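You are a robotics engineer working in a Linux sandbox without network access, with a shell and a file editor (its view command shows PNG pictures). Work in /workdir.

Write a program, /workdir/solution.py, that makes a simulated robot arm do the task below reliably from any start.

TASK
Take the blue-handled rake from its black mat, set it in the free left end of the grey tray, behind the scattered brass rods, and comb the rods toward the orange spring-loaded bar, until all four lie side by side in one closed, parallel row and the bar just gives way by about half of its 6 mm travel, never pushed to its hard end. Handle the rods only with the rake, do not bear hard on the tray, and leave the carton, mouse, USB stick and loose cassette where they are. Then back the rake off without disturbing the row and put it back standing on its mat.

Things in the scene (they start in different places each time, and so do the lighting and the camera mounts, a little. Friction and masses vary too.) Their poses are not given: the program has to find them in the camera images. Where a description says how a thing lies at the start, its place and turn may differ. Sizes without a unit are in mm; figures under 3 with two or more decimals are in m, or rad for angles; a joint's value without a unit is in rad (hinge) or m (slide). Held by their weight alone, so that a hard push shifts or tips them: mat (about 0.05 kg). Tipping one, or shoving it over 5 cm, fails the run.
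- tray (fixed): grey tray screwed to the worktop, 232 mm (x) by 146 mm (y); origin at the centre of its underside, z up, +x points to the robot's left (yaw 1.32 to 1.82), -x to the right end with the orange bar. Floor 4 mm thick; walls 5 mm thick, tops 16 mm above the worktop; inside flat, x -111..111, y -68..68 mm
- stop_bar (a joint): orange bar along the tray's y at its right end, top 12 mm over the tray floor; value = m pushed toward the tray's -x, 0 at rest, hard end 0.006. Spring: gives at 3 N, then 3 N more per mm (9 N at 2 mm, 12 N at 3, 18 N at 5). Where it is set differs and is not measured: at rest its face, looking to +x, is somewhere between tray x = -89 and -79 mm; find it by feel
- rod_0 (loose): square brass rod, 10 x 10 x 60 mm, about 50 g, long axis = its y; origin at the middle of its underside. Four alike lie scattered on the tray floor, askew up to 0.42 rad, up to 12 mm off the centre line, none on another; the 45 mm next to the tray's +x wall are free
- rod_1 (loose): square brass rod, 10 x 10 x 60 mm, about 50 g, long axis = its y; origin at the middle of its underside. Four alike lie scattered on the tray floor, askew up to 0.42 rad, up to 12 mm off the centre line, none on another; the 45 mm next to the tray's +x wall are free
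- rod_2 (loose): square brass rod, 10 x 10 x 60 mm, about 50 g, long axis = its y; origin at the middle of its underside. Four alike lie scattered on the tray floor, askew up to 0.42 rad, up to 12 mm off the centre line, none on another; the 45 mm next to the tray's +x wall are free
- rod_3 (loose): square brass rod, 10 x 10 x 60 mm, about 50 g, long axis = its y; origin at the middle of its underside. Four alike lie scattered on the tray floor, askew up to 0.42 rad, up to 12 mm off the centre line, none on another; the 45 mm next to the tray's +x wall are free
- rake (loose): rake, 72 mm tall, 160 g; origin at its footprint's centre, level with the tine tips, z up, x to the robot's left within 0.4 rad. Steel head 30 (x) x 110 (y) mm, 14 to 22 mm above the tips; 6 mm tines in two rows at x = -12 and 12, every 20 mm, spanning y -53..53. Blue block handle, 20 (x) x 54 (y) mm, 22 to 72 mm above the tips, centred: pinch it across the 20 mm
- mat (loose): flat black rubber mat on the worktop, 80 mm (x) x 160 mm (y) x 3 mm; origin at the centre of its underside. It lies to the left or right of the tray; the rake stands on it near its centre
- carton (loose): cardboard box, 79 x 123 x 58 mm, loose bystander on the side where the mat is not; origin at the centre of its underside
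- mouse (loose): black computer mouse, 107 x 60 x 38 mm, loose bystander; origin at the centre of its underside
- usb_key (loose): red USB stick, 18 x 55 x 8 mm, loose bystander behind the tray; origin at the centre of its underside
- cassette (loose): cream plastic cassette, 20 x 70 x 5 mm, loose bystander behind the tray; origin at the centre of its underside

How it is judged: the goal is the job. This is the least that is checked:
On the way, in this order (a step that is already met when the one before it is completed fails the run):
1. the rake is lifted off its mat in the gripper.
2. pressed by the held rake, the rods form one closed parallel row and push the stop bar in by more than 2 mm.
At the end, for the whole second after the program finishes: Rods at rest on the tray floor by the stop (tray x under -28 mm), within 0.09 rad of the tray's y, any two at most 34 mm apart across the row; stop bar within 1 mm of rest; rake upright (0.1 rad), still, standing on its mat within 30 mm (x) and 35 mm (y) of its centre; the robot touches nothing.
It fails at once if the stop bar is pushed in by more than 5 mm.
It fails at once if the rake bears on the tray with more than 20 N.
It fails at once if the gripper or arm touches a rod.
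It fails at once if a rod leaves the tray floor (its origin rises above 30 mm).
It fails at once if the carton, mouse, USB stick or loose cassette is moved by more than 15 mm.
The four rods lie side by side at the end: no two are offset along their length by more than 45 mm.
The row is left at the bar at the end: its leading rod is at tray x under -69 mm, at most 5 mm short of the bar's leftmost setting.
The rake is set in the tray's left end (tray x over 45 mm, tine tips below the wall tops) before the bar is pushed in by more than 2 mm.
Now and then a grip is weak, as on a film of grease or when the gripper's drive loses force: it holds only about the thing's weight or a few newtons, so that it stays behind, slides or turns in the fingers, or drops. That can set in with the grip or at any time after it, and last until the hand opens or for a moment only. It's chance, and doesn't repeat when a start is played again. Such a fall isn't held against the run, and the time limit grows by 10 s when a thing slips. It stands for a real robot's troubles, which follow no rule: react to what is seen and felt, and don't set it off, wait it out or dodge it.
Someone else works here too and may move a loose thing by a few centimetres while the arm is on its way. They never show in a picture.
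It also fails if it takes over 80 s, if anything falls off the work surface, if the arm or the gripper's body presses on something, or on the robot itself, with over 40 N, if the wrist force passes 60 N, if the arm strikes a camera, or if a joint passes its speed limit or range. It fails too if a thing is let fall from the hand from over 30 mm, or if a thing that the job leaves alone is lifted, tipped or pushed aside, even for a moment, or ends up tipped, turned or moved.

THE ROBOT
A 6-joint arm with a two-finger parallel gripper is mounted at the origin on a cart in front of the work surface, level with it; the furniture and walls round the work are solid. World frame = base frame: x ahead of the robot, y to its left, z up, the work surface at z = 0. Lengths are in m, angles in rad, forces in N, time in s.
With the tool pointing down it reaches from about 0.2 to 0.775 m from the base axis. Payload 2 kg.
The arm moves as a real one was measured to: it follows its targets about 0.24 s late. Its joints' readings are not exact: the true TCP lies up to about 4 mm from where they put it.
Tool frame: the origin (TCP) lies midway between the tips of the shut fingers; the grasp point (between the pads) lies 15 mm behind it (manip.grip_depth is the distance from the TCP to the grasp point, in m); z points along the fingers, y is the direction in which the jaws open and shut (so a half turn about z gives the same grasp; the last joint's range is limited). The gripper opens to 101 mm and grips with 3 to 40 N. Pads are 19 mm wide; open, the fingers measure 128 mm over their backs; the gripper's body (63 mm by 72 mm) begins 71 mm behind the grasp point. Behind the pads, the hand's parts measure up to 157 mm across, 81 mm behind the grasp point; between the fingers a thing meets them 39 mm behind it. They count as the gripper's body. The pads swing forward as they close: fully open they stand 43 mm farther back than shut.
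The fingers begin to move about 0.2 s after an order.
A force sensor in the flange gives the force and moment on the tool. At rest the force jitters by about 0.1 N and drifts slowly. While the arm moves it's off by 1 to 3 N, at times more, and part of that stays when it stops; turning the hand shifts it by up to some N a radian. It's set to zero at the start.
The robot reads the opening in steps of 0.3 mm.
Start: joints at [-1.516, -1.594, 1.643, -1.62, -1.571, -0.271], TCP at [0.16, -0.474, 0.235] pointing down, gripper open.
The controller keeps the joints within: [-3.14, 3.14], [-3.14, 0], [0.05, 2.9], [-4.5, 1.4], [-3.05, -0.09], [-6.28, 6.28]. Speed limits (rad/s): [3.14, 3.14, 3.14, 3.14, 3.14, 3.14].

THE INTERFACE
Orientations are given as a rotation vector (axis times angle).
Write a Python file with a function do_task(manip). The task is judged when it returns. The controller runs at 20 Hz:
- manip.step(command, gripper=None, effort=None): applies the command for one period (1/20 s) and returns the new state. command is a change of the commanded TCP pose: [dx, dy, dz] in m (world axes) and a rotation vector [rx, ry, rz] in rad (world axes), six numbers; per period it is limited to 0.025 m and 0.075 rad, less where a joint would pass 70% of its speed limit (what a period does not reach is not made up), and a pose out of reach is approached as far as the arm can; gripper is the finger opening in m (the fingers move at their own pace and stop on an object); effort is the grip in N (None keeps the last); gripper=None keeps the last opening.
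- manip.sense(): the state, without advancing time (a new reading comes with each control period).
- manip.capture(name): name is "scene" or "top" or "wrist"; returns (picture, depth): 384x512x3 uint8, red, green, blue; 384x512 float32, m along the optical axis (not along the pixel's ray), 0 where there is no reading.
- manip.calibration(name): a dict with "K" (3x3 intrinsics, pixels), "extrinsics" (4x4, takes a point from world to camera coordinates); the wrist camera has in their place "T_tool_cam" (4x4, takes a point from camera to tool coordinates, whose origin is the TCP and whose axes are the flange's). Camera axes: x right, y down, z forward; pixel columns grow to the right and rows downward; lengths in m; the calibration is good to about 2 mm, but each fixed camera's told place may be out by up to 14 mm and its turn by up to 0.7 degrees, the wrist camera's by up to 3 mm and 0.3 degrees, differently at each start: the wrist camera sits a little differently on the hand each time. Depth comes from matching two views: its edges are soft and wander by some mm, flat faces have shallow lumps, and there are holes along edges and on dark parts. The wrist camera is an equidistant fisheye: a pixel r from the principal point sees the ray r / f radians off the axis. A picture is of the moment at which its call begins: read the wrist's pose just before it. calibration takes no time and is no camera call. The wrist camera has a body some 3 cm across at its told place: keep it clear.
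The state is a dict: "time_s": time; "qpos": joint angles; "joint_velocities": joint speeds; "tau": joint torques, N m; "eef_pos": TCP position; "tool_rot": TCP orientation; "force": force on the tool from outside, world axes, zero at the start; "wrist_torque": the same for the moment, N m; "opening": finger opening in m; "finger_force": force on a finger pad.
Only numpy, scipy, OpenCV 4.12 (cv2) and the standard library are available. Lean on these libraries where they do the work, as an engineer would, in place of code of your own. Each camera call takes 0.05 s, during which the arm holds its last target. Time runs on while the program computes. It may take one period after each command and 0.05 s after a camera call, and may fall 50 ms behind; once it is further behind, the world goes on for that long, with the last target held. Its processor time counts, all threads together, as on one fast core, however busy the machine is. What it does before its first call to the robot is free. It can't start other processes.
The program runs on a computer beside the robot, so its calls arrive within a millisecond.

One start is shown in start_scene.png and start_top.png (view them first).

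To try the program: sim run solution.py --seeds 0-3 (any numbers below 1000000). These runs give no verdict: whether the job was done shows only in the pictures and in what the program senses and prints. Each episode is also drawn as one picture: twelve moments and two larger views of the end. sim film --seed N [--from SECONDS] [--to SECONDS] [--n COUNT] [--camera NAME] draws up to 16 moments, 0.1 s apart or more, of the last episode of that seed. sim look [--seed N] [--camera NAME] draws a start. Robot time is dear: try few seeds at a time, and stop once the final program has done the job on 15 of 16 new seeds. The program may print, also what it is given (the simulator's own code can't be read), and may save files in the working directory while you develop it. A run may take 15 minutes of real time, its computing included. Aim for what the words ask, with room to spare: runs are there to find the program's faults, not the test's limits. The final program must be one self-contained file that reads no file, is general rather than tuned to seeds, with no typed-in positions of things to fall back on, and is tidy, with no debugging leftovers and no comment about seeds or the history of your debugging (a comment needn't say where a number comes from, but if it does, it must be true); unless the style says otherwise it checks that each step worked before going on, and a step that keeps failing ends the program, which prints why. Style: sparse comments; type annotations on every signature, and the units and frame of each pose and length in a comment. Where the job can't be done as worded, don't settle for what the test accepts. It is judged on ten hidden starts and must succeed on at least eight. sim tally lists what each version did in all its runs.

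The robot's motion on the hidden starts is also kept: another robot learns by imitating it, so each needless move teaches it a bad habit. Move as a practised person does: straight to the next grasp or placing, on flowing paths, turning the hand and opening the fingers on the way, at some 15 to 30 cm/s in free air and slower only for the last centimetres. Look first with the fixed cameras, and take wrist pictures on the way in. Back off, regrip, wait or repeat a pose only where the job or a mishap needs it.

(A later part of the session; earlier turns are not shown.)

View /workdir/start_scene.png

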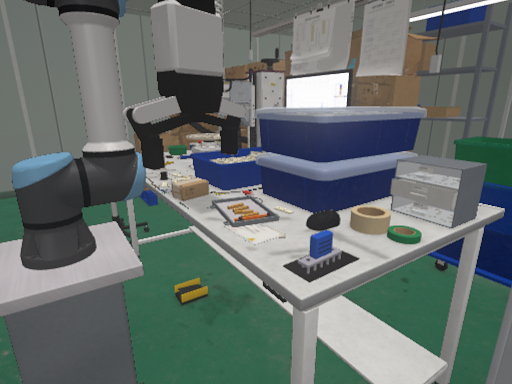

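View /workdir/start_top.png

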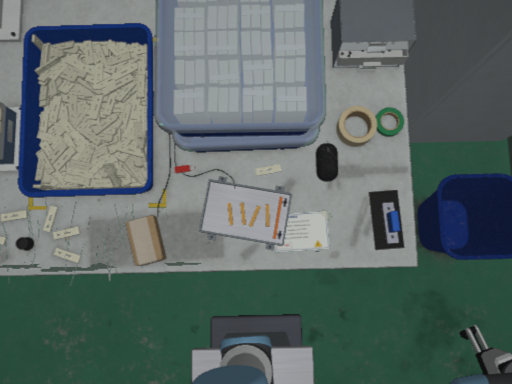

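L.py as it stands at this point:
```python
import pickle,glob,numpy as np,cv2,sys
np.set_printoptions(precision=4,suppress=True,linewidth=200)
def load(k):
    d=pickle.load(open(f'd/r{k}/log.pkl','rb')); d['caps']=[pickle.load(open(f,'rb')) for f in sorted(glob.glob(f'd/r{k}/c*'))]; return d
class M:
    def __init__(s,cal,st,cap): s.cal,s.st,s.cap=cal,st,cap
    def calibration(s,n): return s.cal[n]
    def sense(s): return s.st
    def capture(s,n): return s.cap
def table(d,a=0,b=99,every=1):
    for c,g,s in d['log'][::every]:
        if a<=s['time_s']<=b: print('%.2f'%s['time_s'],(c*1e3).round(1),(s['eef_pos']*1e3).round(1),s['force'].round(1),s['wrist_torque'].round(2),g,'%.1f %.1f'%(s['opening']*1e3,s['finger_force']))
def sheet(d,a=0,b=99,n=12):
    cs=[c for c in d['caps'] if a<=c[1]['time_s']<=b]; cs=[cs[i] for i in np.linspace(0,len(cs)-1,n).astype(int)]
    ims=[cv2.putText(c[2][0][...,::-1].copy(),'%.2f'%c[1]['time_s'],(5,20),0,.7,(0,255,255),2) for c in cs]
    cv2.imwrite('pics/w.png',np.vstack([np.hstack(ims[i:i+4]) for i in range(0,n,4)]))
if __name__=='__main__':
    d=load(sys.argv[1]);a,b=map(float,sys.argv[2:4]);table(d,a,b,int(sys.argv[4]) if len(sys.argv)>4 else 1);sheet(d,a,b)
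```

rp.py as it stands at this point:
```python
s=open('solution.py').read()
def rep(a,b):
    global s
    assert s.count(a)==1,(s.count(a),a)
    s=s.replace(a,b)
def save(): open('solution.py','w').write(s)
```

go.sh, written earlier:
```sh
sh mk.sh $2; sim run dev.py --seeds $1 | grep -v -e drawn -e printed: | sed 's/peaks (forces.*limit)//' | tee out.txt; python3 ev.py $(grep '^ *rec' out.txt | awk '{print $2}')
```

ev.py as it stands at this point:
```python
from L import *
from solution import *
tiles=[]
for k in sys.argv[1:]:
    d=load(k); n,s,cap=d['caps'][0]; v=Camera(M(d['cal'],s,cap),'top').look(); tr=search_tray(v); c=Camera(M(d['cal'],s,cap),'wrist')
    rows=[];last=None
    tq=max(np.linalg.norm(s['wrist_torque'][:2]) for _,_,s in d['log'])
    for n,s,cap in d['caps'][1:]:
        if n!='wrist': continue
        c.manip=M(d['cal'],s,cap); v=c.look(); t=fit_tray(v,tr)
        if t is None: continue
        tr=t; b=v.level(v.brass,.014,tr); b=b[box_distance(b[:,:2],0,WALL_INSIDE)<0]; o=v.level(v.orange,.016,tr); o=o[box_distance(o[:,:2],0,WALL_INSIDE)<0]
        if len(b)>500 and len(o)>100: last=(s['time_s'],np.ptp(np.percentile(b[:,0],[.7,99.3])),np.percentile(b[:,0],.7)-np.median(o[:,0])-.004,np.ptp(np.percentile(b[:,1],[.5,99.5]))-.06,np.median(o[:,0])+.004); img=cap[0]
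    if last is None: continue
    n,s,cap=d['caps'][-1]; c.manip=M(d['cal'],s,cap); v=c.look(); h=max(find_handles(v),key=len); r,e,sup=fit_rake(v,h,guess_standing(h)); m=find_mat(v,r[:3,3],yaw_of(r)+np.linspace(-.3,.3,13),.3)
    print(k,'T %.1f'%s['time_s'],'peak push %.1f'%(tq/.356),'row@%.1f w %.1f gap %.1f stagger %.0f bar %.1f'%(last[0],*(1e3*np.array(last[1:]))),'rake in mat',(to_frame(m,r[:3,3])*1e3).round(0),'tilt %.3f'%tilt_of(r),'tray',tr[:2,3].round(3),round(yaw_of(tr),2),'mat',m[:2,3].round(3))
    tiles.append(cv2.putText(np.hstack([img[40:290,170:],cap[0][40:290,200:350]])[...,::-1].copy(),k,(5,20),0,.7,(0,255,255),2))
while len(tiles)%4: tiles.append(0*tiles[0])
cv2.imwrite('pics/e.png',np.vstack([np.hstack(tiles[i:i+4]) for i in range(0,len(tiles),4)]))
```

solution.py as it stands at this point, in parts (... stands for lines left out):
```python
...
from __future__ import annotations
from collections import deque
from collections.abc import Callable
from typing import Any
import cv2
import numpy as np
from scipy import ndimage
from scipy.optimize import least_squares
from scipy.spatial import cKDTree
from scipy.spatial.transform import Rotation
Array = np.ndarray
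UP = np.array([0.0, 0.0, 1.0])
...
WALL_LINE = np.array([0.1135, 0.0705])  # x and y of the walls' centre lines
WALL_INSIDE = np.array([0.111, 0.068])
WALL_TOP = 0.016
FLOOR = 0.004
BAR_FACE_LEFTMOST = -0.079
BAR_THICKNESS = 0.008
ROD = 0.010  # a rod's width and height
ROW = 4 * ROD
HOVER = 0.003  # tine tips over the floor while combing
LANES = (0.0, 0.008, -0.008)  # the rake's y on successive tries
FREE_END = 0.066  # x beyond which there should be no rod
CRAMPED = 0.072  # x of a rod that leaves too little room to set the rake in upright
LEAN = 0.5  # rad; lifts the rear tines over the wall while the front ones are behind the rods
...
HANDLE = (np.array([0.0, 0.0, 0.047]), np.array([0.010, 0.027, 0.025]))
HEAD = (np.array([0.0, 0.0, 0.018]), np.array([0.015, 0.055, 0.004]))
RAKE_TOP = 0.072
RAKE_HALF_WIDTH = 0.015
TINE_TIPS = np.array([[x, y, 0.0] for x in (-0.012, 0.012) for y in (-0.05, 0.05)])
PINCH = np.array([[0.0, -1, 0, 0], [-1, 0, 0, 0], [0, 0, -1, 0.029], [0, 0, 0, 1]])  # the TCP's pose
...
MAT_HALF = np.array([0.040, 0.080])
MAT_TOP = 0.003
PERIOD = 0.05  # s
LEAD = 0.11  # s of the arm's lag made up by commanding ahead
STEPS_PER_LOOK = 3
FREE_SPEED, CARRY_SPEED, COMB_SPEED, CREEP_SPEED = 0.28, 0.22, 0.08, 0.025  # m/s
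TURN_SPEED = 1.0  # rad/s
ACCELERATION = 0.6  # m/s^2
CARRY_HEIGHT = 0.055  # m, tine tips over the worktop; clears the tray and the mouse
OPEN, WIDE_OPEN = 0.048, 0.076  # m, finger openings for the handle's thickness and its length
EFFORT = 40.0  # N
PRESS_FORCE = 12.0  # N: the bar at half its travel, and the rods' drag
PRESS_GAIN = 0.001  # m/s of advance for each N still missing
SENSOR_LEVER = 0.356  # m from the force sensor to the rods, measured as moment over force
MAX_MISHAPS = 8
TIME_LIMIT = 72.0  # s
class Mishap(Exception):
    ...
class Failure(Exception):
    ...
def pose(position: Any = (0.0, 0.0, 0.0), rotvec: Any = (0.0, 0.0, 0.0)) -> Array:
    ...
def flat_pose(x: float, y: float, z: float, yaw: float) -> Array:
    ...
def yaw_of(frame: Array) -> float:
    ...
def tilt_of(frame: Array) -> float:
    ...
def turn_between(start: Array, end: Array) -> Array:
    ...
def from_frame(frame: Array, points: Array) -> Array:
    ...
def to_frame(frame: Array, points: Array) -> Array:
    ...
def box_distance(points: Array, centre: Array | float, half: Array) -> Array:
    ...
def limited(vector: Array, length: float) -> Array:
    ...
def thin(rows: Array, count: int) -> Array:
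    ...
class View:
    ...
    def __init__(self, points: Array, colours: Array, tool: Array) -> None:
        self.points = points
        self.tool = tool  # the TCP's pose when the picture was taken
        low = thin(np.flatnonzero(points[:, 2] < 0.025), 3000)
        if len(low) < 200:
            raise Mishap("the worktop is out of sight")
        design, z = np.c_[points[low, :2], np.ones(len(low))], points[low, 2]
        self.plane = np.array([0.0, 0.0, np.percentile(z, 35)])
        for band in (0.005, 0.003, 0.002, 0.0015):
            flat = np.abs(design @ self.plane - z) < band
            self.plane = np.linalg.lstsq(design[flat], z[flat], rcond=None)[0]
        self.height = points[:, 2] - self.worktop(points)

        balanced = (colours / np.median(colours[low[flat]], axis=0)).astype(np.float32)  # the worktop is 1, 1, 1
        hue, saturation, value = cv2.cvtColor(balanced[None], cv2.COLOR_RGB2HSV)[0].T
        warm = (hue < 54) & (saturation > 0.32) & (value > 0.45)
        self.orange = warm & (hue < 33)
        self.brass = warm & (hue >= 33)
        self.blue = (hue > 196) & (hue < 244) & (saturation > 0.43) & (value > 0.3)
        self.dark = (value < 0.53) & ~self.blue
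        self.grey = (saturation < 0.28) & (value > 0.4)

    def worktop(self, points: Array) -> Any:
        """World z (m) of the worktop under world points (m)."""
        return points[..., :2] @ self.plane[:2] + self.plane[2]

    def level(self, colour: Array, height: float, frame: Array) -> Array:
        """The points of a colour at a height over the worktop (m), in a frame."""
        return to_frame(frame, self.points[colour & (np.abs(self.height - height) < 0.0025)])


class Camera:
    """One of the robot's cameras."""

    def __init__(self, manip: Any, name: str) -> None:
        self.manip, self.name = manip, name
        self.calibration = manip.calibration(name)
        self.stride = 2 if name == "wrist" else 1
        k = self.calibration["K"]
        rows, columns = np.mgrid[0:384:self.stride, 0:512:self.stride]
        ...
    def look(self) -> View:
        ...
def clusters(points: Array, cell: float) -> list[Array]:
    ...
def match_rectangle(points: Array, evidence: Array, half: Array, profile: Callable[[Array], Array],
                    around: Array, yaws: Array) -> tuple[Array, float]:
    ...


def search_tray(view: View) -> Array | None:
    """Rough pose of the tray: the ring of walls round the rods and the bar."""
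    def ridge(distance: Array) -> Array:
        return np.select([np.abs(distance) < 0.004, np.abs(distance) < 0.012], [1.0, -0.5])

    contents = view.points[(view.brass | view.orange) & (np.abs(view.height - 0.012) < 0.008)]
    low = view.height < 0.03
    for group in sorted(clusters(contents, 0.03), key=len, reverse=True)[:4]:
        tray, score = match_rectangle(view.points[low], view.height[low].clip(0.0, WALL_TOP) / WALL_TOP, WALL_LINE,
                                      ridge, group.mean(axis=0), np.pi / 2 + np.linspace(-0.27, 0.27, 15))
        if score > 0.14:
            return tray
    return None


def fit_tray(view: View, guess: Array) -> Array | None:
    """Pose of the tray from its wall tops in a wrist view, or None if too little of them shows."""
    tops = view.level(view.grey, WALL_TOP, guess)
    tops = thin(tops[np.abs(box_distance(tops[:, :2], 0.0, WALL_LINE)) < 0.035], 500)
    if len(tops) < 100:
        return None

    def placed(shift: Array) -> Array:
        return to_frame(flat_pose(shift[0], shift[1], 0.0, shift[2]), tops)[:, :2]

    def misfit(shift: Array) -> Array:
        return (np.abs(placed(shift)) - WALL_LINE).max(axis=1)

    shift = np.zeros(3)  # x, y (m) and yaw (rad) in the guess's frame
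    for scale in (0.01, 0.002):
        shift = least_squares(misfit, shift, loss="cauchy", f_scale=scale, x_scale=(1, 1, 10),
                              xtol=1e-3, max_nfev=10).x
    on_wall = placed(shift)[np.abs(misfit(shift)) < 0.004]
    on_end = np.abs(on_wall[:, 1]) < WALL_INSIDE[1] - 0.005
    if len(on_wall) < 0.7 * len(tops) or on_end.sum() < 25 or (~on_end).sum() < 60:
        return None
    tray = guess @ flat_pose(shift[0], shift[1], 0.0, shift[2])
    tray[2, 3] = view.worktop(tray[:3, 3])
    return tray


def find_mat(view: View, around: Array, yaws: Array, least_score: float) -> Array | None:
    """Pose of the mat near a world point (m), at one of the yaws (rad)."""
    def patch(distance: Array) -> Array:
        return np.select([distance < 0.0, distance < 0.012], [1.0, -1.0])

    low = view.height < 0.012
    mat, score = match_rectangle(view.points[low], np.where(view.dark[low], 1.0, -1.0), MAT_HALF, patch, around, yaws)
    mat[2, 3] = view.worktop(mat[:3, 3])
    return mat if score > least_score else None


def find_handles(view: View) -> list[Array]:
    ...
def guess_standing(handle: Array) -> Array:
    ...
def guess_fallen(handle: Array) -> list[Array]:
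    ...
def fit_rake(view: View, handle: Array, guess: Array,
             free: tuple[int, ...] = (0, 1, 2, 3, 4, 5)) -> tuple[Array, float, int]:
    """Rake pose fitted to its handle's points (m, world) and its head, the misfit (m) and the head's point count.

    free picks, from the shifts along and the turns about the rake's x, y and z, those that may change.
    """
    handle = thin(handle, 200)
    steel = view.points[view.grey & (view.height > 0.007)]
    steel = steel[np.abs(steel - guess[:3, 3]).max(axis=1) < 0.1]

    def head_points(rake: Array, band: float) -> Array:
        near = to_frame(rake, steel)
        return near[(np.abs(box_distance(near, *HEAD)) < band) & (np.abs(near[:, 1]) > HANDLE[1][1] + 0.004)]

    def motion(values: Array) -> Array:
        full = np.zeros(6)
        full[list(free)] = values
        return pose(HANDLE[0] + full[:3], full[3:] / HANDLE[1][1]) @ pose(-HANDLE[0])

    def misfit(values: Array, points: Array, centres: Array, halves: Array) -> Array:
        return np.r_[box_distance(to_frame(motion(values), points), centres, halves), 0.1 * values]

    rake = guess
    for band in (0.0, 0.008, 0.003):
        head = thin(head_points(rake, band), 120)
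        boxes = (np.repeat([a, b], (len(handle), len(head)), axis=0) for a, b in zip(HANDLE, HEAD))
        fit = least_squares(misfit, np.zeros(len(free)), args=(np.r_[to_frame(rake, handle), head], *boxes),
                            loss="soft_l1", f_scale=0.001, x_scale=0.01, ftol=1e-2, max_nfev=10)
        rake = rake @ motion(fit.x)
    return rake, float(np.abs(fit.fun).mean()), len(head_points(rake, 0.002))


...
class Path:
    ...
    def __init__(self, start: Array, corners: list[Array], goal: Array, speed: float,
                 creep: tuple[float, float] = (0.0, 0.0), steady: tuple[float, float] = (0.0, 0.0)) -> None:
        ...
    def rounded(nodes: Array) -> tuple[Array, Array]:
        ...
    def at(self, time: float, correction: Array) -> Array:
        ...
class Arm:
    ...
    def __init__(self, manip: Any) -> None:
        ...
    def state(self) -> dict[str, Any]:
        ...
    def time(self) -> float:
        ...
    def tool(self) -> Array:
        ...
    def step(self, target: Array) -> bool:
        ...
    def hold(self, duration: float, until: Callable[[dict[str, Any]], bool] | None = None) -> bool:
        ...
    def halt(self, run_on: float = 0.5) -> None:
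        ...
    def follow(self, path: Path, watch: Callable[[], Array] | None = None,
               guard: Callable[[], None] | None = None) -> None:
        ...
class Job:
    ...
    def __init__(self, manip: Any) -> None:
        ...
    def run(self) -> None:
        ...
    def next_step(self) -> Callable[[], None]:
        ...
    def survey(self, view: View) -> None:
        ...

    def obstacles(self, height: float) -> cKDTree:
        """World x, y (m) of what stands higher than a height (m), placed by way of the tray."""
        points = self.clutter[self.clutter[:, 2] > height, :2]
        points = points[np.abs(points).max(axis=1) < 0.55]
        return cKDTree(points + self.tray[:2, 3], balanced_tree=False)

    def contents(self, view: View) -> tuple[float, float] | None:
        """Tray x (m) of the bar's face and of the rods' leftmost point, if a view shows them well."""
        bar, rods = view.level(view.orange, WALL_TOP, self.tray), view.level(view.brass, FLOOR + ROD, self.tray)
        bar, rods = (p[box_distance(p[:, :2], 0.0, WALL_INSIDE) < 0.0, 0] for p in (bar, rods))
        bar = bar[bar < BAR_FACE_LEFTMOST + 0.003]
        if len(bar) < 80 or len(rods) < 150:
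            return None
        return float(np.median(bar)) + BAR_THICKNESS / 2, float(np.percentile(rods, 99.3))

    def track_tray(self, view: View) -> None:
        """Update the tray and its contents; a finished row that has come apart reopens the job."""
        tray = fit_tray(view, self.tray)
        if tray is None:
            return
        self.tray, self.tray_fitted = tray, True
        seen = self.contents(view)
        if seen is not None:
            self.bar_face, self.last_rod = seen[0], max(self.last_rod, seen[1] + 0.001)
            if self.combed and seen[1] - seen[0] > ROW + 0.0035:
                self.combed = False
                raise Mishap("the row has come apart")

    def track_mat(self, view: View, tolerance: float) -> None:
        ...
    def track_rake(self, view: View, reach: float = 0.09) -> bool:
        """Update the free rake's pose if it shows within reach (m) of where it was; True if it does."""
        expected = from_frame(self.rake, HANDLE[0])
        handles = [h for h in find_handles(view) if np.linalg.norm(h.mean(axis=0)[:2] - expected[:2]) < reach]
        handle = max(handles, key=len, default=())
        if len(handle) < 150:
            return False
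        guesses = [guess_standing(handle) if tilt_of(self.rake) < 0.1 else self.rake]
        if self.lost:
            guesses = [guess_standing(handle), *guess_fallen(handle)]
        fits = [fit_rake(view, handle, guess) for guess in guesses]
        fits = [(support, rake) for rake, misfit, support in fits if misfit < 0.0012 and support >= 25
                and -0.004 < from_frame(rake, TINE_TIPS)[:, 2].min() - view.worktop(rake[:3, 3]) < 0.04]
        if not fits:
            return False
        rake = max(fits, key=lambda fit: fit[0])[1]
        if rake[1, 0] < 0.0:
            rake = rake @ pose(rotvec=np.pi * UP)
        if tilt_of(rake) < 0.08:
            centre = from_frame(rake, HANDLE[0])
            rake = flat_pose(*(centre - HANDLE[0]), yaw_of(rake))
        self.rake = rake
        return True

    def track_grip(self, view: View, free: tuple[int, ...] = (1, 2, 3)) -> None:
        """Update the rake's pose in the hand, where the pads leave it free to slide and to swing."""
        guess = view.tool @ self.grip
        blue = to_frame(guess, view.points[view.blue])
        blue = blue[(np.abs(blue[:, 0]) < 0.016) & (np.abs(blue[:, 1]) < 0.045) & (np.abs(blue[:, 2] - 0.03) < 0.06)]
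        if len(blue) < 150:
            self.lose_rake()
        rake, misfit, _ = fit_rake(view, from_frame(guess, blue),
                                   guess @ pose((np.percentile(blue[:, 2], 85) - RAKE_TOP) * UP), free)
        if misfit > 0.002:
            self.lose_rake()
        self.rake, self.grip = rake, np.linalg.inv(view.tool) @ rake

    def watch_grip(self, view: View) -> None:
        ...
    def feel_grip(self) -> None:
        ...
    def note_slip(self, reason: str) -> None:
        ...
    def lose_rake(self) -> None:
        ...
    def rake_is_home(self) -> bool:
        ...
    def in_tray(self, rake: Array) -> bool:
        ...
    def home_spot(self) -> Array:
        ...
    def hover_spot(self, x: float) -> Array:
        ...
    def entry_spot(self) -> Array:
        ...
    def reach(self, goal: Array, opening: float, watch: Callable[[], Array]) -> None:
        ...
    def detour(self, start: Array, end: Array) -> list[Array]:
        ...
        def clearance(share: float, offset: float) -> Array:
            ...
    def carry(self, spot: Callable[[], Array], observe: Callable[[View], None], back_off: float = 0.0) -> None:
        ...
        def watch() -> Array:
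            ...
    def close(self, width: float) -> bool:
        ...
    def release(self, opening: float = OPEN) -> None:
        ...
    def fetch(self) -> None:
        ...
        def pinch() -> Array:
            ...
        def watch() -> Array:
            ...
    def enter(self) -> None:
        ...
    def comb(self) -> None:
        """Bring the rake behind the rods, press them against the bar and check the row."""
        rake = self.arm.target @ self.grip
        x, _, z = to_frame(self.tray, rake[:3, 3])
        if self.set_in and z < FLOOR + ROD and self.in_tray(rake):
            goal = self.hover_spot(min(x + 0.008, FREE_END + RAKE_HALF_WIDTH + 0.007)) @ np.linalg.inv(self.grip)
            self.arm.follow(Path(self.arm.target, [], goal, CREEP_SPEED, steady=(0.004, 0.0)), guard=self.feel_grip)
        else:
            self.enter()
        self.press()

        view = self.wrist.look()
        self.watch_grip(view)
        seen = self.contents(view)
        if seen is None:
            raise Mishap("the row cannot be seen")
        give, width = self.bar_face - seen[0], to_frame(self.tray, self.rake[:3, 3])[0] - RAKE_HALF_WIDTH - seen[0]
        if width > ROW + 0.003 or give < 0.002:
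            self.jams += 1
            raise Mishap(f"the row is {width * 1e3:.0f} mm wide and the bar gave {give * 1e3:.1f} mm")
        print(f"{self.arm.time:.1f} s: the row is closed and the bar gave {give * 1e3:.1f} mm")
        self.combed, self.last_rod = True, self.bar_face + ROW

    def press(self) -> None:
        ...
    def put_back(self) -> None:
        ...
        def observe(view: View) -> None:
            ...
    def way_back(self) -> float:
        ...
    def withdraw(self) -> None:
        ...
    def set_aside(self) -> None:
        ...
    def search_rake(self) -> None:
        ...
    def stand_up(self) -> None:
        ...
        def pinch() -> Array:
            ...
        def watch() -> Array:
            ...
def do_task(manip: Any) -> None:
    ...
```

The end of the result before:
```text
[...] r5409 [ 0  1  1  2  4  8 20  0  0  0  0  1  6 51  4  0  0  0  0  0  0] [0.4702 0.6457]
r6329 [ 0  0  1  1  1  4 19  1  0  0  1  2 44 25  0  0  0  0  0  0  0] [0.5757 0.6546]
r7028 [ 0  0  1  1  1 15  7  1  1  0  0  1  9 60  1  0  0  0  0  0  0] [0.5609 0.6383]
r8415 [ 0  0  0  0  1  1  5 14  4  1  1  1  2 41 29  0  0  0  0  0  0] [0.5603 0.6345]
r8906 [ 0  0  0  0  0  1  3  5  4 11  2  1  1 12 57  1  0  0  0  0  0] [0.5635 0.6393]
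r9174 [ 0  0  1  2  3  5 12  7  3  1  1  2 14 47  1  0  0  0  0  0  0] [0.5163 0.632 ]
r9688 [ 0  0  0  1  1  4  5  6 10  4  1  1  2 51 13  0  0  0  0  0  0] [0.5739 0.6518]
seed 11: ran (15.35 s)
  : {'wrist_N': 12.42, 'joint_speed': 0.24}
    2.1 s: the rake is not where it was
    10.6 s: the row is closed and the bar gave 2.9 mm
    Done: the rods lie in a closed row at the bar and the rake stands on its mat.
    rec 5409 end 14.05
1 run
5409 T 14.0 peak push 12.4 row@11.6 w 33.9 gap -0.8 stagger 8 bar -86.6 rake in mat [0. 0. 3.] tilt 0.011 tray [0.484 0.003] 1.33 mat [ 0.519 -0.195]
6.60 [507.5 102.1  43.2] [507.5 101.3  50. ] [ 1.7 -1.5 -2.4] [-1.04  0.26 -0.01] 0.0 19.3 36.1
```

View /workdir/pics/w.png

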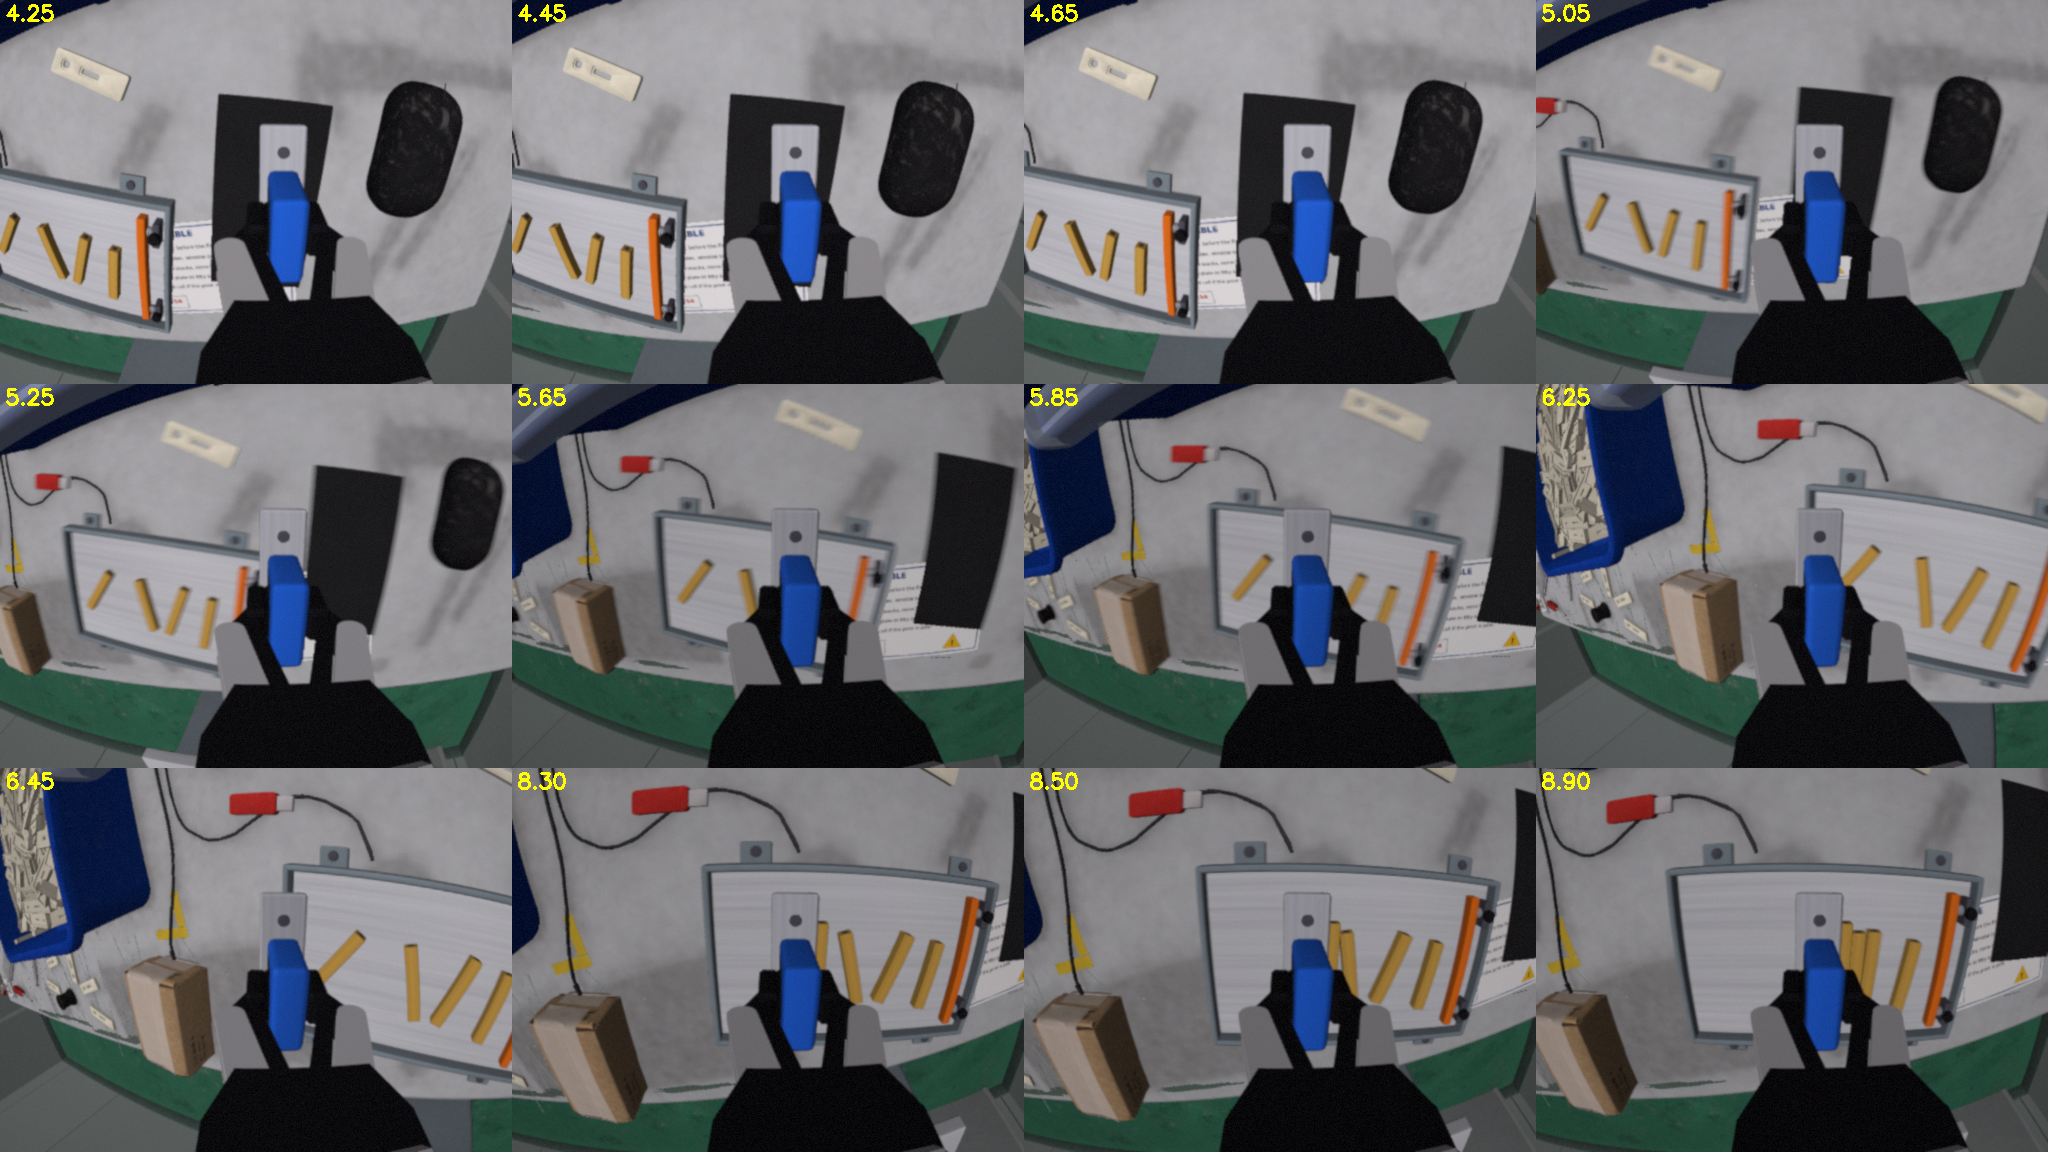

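```bash
cd /workdir; cat > t5.py <<'E'
from L import *
from solution import *
import os
for k in sorted(os.listdir('d')):
    if k[0]!='r':continue
    d=load(k[1:]); n,s,cap=d['caps'][0]; v=Camera(M(d['cal'],s,cap),'top').look(); tr=search_tray(v); rk=guess_standing(find_handles(v)[0])
    out=[];bars=[]
    for n,s,cap in d['caps'][1:]:
        if n!='wrist': continue
        v=Camera(M(d['cal'],s,cap),n).look(); t=fit_tray(v,tr)
        if t is not None: tr=t
        dist=np.linalg.norm(s['eef_pos']-rk[:3,3]-(0,0,.03))
        if s['time_s']<5 and s['opening']>.04 and dist<.3:
            hs=[h for h in find_handles(v) if np.linalg.norm(h.mean(0)[:2]-rk[:2,3])<.09]
            if hs:
                h=max(hs,key=len); r,e,sup=fit_rake(v,h,guess_standing(h)); out.append('%.2f:%d/%.2f/%d/%.2f'%(dist,len(h),e*1e3,sup,tilt_of(r)))
            else: out.append('%.2f:none'%dist)
        if s['opening']<.03 and -.045<to_frame(tr,s['eef_pos'])[0]<.09 and s['eef_pos'][2]<.045:
            p=v.level(v.orange|v.brass,.015,tr); p=p[box_distance(p[:,:2],0,WALL_INSIDE)<0,0]; o=v.level(v.orange,.016,tr); o=o[box_distance(o[:,:2],0,WALL_INSIDE)<0,0]
            b=np.percentile(p,1); bars.append((np.median(p[p<b+.006])+.0048-np.median(o)-.004)*1e3)
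    print(k,*out); print('   bar diff',np.round(bars,1))
E
python3 t5.py
```

```text
r1146 0.26:220/0.75/174/0.00 0.21:282/1.10/217/0.01 0.17:303/0.92/250/0.02 0.13:321/0.68/241/0.02 0.09:398/0.65/253/0.02 0.04:607/0.58/315/0.01
   bar diff [-1.7 -2.3 -1.5 -1.5 -1.3 -1.  -1.3 -0.9 -0.3 -0.3 -0.6 -0.6 -0.5 -0.5 -0.8 -0.5 -0.1 -0.3]
r1399 0.25:267/0.75/172/0.01 0.21:298/1.27/220/0.02 0.16:326/1.39/248/0.02 0.12:338/0.85/239/0.02 0.08:413/0.60/256/0.01 0.04:650/0.59/320/0.00
   bar diff [-1.8 -1.2 -1.8 -1.5 -1.6 -1.1 -1.  -0.9 -0.6 -0.4 -0.7 -0.4 -0.6 -0.4 -0.4 -0.5 -0.6]
r1674 0.30:308/0.67/168/0.01 0.25:339/0.69/200/0.01 0.21:355/0.71/226/0.01 0.16:354/0.63/234/0.01 0.12:363/0.70/238/0.01 0.08:461/0.66/252/0.01 0.04:688/0.55/352/0.01
   bar diff [-2.4 -1.8 -2.3 -1.3 -1.  -0.8 -0.9 -0.6 -0.7 -0.6 -0.6 -0.6 -0.3 -0.7 -0.7 -0.5 -0.3 -0.5]
r3927 0.28:306/0.68/165/0.01 0.23:333/0.70/200/0.00 0.19:345/0.85/249/0.01 0.15:344/0.80/246/0.01 0.11:386/0.66/237/0.02 0.07:563/0.71/291/0.01 0.03:798/0.62/396/0.01
   bar diff [-1.8 -1.6 -2.  -0.8 -1.3 -1.5 -0.5 -0.7 -0.8 -0.8 -0.5 -0.5 -0.5 -0.5 -0.7 -0.6 -0.7 -0.5]
r476 0.28:337/0.74/156/0.00 0.23:376/0.69/186/0.01 0.18:392/0.77/210/0.01 0.15:370/0.80/212/0.02 0.11:368/0.70/203/0.00 0.07:481/0.63/262/0.01 0.03:718/0.57/357/0.01
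   bar diff [-1.7 -1.7 -0.7 -1.  -2.  -1.  -0.9 -0.6 -0.7 -0.4 -0.6 -0.4 -0.5 -0.5 -0.3 -0.5 -0.6]
r5409 0.30:284/0.73/134/0.01 0.25:314/0.79/187/0.01 0.20:354/2.66/219/0.04 0.16:339/1.46/246/0.01 0.13:349/1.26/238/0.01 0.10:408/0.60/245/0.02 0.10:404/0.56/243/0.03 0.11:374/0.66/233/0.02 0.13:326/0.64/206/0.03 0.12:327/0.64/203/0.01 0.10:399/0.55/225/0.03 0.06:595/0.65/297/0.01 0.03:839/0.55/396/0.00
   bar diff [-1.5 -1.6 -0.9 -1.6 -0.9 -0.4 -1.  -0.6 -0.1 -0.5 -0.5 -0.6 -0.7 -0.2 -0.4 -0.2]
r6329 0.30:312/0.79/149/0.00 0.25:366/0.70/188/0.01 0.20:392/0.74/227/0.01 0.16:385/1.02/245/0.01 0.12:360/0.97/240/0.01 0.09:371/0.62/226/0.01 0.06:510/0.62/263/0.01 0.02:739/0.57/357/0.01
   bar diff [-2.5 -1.7 -2.2 -1.5 -1.4 -1.1 -1.1 -0.8 -0.4 -0.1 -0.2 -0.3 -0.3 -0.3 -0.6 -0.7 -0.5 -0.3]
r7028 0.28:294/0.77/148/0.02 0.23:351/0.72/194/0.01 0.19:393/0.63/226/0.00 0.15:394/0.69/232/0.00 0.12:349/0.70/229/0.01 0.09:402/0.62/238/0.01 0.06:568/0.61/287/0.03
   bar diff [-1.2 -2.1 -1.7 -1.6 -1.5 -1.2 -0.7 -0.5 -0.5 -0.5 -0.7 -0.7 -1.  -0.7 -0.7 -0.9 -0.6 -0.9]
r8415 0.26:310/0.72/162/0.00 0.21:354/0.68/193/0.01 0.17:374/0.64/206/0.00 0.14:366/0.83/219/0.01 0.10:380/0.95/223/0.01 0.06:570/0.64/283/0.01 0.02:819/0.63/387/0.01
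   bar diff [-1.5 -1.6 -1.6 -1.1 -1.3 -1.4 -0.7 -0.8 -0.4 -0.8 -0.5 -0.4 -0.5 -0.3 -0.5 -0.5 -0.4]
r8906 0.28:328/0.70/166/0.00 0.23:378/0.75/194/0.00 0.19:393/0.71/223/0.00 0.15:382/0.91/227/0.03 0.12:379/0.60/226/0.01 0.08:526/0.76/274/0.02 0.03:777/0.59/386/0.00
   bar diff [-1.7 -1.5 -1.5 -1.6 -1.7 -1.2 -0.9 -0.7 -0.7 -0.7 -0.6 -0.7 -0.5 -0.3 -0.7 -0.5 -0.7 -0.5]
r9174 0.26:311/0.66/177/0.00 0.21:342/0.76/228/0.00 0.17:351/0.76/261/0.01 0.14:353/0.77/232/0.01 0.10:411/0.64/246/0.01 0.07:578/0.69/306/0.01 0.04:806/0.65/399/0.01
   bar diff [-1.1 -2.2 -2.4 -1.7 -1.7 -1.6 -1.1 -1.1 -0.6 -0.7 -0.4 -0.8 -0.5 -0.5 -0.6 -0.5 -0.5 -0.5]
r9688 0.25:323/0.69/184/0.00 0.20:363/0.73/230/0.01 0.16:385/1.17/242/0.00 0.12:358/0.67/236/0.01 0.09:410/0.58/245/0.02 0.06:591/0.55/290/0.02 0.02:827/0.54/403/0.01
   bar diff [-2.4 -1.9 -1.5 -1.2 -1.4 -1.2 -1.  -0.8 -0.6 -0.6 -0.7 -0.6 -0.7 -0.7 -0.6 -0.6 -0.6 -0.2]
```

```bash
cd /workdir; python3 - <<'E'
from rp import *
import rp
rep('''        warm = (hue < 54) & (saturation > 0.32) & (value > 0.45)
        self.orange = warm & (hue < 33)
        self.brass = warm & (hue >= 33)
''','''        self.hue = hue  # degrees
        self.warm = (hue < 54) & (saturation > 0.32) & (value > 0.45)  # orange or brass
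''')
a=rp.s.index("\n    def level("); b=rp.s.index("\n\nclass Camera")
rep(rp.s[a:b],"")
rep("view.points[(view.brass | view.orange) & (np","view.points[view.warm & (np")
rep("tops = view.level(view.grey, WALL_TOP, guess)","tops = to_frame(guess, view.points[view.grey & (np.abs(view.height - WALL_TOP) < 0.0025)])")
a=rp.s.index("    def contents("); b=rp.s.index("    def track_tray(")
rep(rp.s[a:b],"")
rep("def find_mat(",'''def measure_contents(view: View, tray: Array) -> tuple[float, float] | None:
    """Tray x (m) of the bar's face and of the rods' leftmost point, if a wrist view shows them well."""
    tops = np.flatnonzero(view.warm & (view.height > FLOOR + ROD - 0.002) & (view.height < WALL_TOP + 0.002))
    points = to_frame(tray, view.points[tops])
    inside = box_distance(points[:, :2], 0.0, WALL_INSIDE) < 0.0
    x, hue = points[inside, 0], view.hue[tops[inside]]
    if len(x) < 250:
        return None
    back = np.percentile(x, 2)
    on_bar, on_rods = x < back + BAR_THICKNESS * 0.75, x > back + BAR_THICKNESS * 1.5
    if back > BAR_FACE_LEFTMOST - BAR_THICKNESS / 2 or on_bar.sum() < 50 or on_rods.sum() < 120:
        return None
    on_bar = ~on_rods & (hue < (np.median(hue[on_bar]) + np.median(hue[on_rods])) / 2)
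    return float(np.median(x[on_bar])) + BAR_THICKNESS / 2, float(np.percentile(x[on_rods], 99.3))


def find_mat(''')
rp.s=rp.s.replace("self.contents(view)","measure_contents(view, self.tray)")
rep("float(np.abs(fit.fun).mean())","float(np.median(np.abs(fit.fun)))")
rep("misfit < 0.0012","misfit < 0.0011")
rep("misfit > 0.002","misfit > 0.0015")
save()
E
python3 - <<'E'
s=open('/workdir/ev.py').read()
a=s.index("tr=t; b=v.level"); b=s.index("    if last is None")
s=s[:a]+"""tr=t; seen=measure_contents(v,tr)
        if seen is None: continue
        b=to_frame(tr,v.points[v.warm&(abs(v.height-.014)<.002)]); b=b[(box_distance(b[:,:2],0,WALL_INSIDE)<0)&(b[:,0]>seen[0]+.003)]
        if len(b)>450 and to_frame(tr,s['eef_pos'])[0]>-.005 or len(b)>350 and to_frame(tr,s['eef_pos'])[0]<-.14: last=(s['time_s'],seen[1]-seen[0],np.ptp(np.percentile(b[:,1],[.5,99.5]))-.06,seen[0]); img=cap[0]; rows.append(last[1])
"""+s[b:]
s=s.replace("w %.1f gap %.1f","w %.1f")
open('/workdir/ev.py','w').write(s)
E
sh go.sh 14-21
```

View /workdir/pics/e.png

```text
seed 14: ran (15.05 s, 0.2 s of it while the program computed)
  : {'wrist_N': 12.45, 'joint_speed': 0.3}
    9.7 s: the row is closed and the bar gave 3.3 mm
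    Done: the rods lie in a closed row at the bar and the rake stands on its mat.
    rec 3458 end 13.69
seed 15: ran (14.16 s, 0.16 s of it while the program computed)
  : {'wrist_N': 12.69, 'joint_speed': 0.2}
    8.9 s: the row is closed and the bar gave 3.2 mm
    Done: the rods lie in a closed row at the bar and the rake stands on its mat.
    rec 6516 end 12.8
seed 16: ran (13.97 s, 0.22 s of it while the program computed)
  : {'wrist_N': 12.53, 'joint_speed': 0.2}
    8.7 s: the row is closed and the bar gave 3.4 mm
    Done: the rods lie in a closed row at the bar and the rake stands on its mat.
    rec 468 end 12.59
seed 17: ran (24.54 s, 0.14 s of it while the program computed)
  : {'wrist_N': 13.43, 'joint_speed': 0.32}
    9.4 s: the row is 48 mm wide and the bar gave 3.0 mm
    11.0 s: the row is 49 mm wide and the bar gave 3.3 mm
    13.7 s: the row is closed and the bar gave 3.0 mm
    14.6 s: the row has come apart
    19.1 s: the row is closed and the bar gave 3.3 mm
    Done: the rods lie in a closed row at the bar and the rake stands on its mat.
    rec 7156 end 23.18
seed 18: ran (19.02 s, 0.28 s of it while the program computed)
  : {'wrist_N': 12.46, 'joint_speed': 0.28}
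    4.9 s: the grip went weak
    6.7 s: the grip went weak
    13.4 s: the row is closed and the bar gave 3.6 mm
    Done: the rods lie in a closed row at the bar and the rake stands on its mat.
    rec 9127 end 17.67
seed 19: ran (13.46 s, 0.11 s of it while the program computed)
  : {'wrist_N': 12.64, 'joint_speed': 0.23}
    8.7 s: the row is closed and the bar gave 3.3 mm
    Done: the rods lie in a closed row at the bar and the rake stands on its mat.
    rec 3189 end 12.16
seed 20: ran (13.97 s, 0.23 s of it while the program computed)
  : {'wrist_N': 12.8, 'joint_speed': 0.2}
    8.9 s: the row is closed and the bar gave 3.6 mm
    Done: the rods lie in a closed row at the bar and the rake stands on its mat.
    rec 5937 end 12.68
seed 21: ran (15.81 s, 0.06 s of it while the program computed)
  : {'wrist_N': 12.87, 'joint_speed': 0.23}
    3.1 s: the grip went weak
    10.5 s: the row is closed and the bar gave 3.2 mm
    Done: the rods lie in a closed row at the bar and the rake stands on its mat.
    rec 7288 end 14.51
8 run
3458 T 13.6 peak push 12.6 row@11.0 w 39.0 stagger 6 bar -81.1 rake in mat [0. 0. 2.] tilt 0.011 tray [ 0.497 -0.008] 1.74 mat [0.461 0.27 ]
6516 T 12.8 peak push 12.8 row@10.8 w 37.9 stagger 1 bar -84.8 rake in mat [4. 0. 3.] tilt 0.014 tray [ 0.517 -0.015] 1.34 mat [ 0.525 -0.312]
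468 T 12.5 peak push 13.1 row@12.5 w 41.0 stagger 14 bar -83.2 rake in mat [ 0. -4.  3.] tilt 0.008 tray [ 0.476 -0.007] 1.48 mat [ 0.449 -0.299]
7156 T 23.1 peak push 13.7 row@20.5 w 39.0 stagger 25 bar -85.1 rake in mat [0. 0. 3.] tilt 0.009 tray [0.507 0.014] 1.5 mat [0.456 0.29 ]
9127 T 17.6 peak push 12.6 row@14.7 w 38.2 stagger 14 bar -77.3 rake in mat [-4.  0.  2.] tilt 0.010 tray [ 0.517 -0.095] 1.36 mat [0.451 0.248]
3189 T 12.1 peak push 12.7 row@12.1 w 39.8 stagger 6 bar -86.0 rake in mat [0. 0. 3.] tilt 0.013 tray [0.502 0.008] 1.34 mat [ 0.452 -0.184]
5937 T 12.6 peak push 12.7 row@12.6 w 41.1 stagger 13 bar -85.7 rake in mat [4. 0. 3.] tilt 0.003 tray [ 0.463 -0.015] 1.57 mat [ 0.433 -0.281]
7288 T 14.5 peak push 12.8 row@12.8 w 41.1 stagger 11 bar -83.4 rake in mat [0. 0. 3.] tilt 0.016 tray [0.503 0.016] 1.36 mat [ 0.43  -0.299]
```

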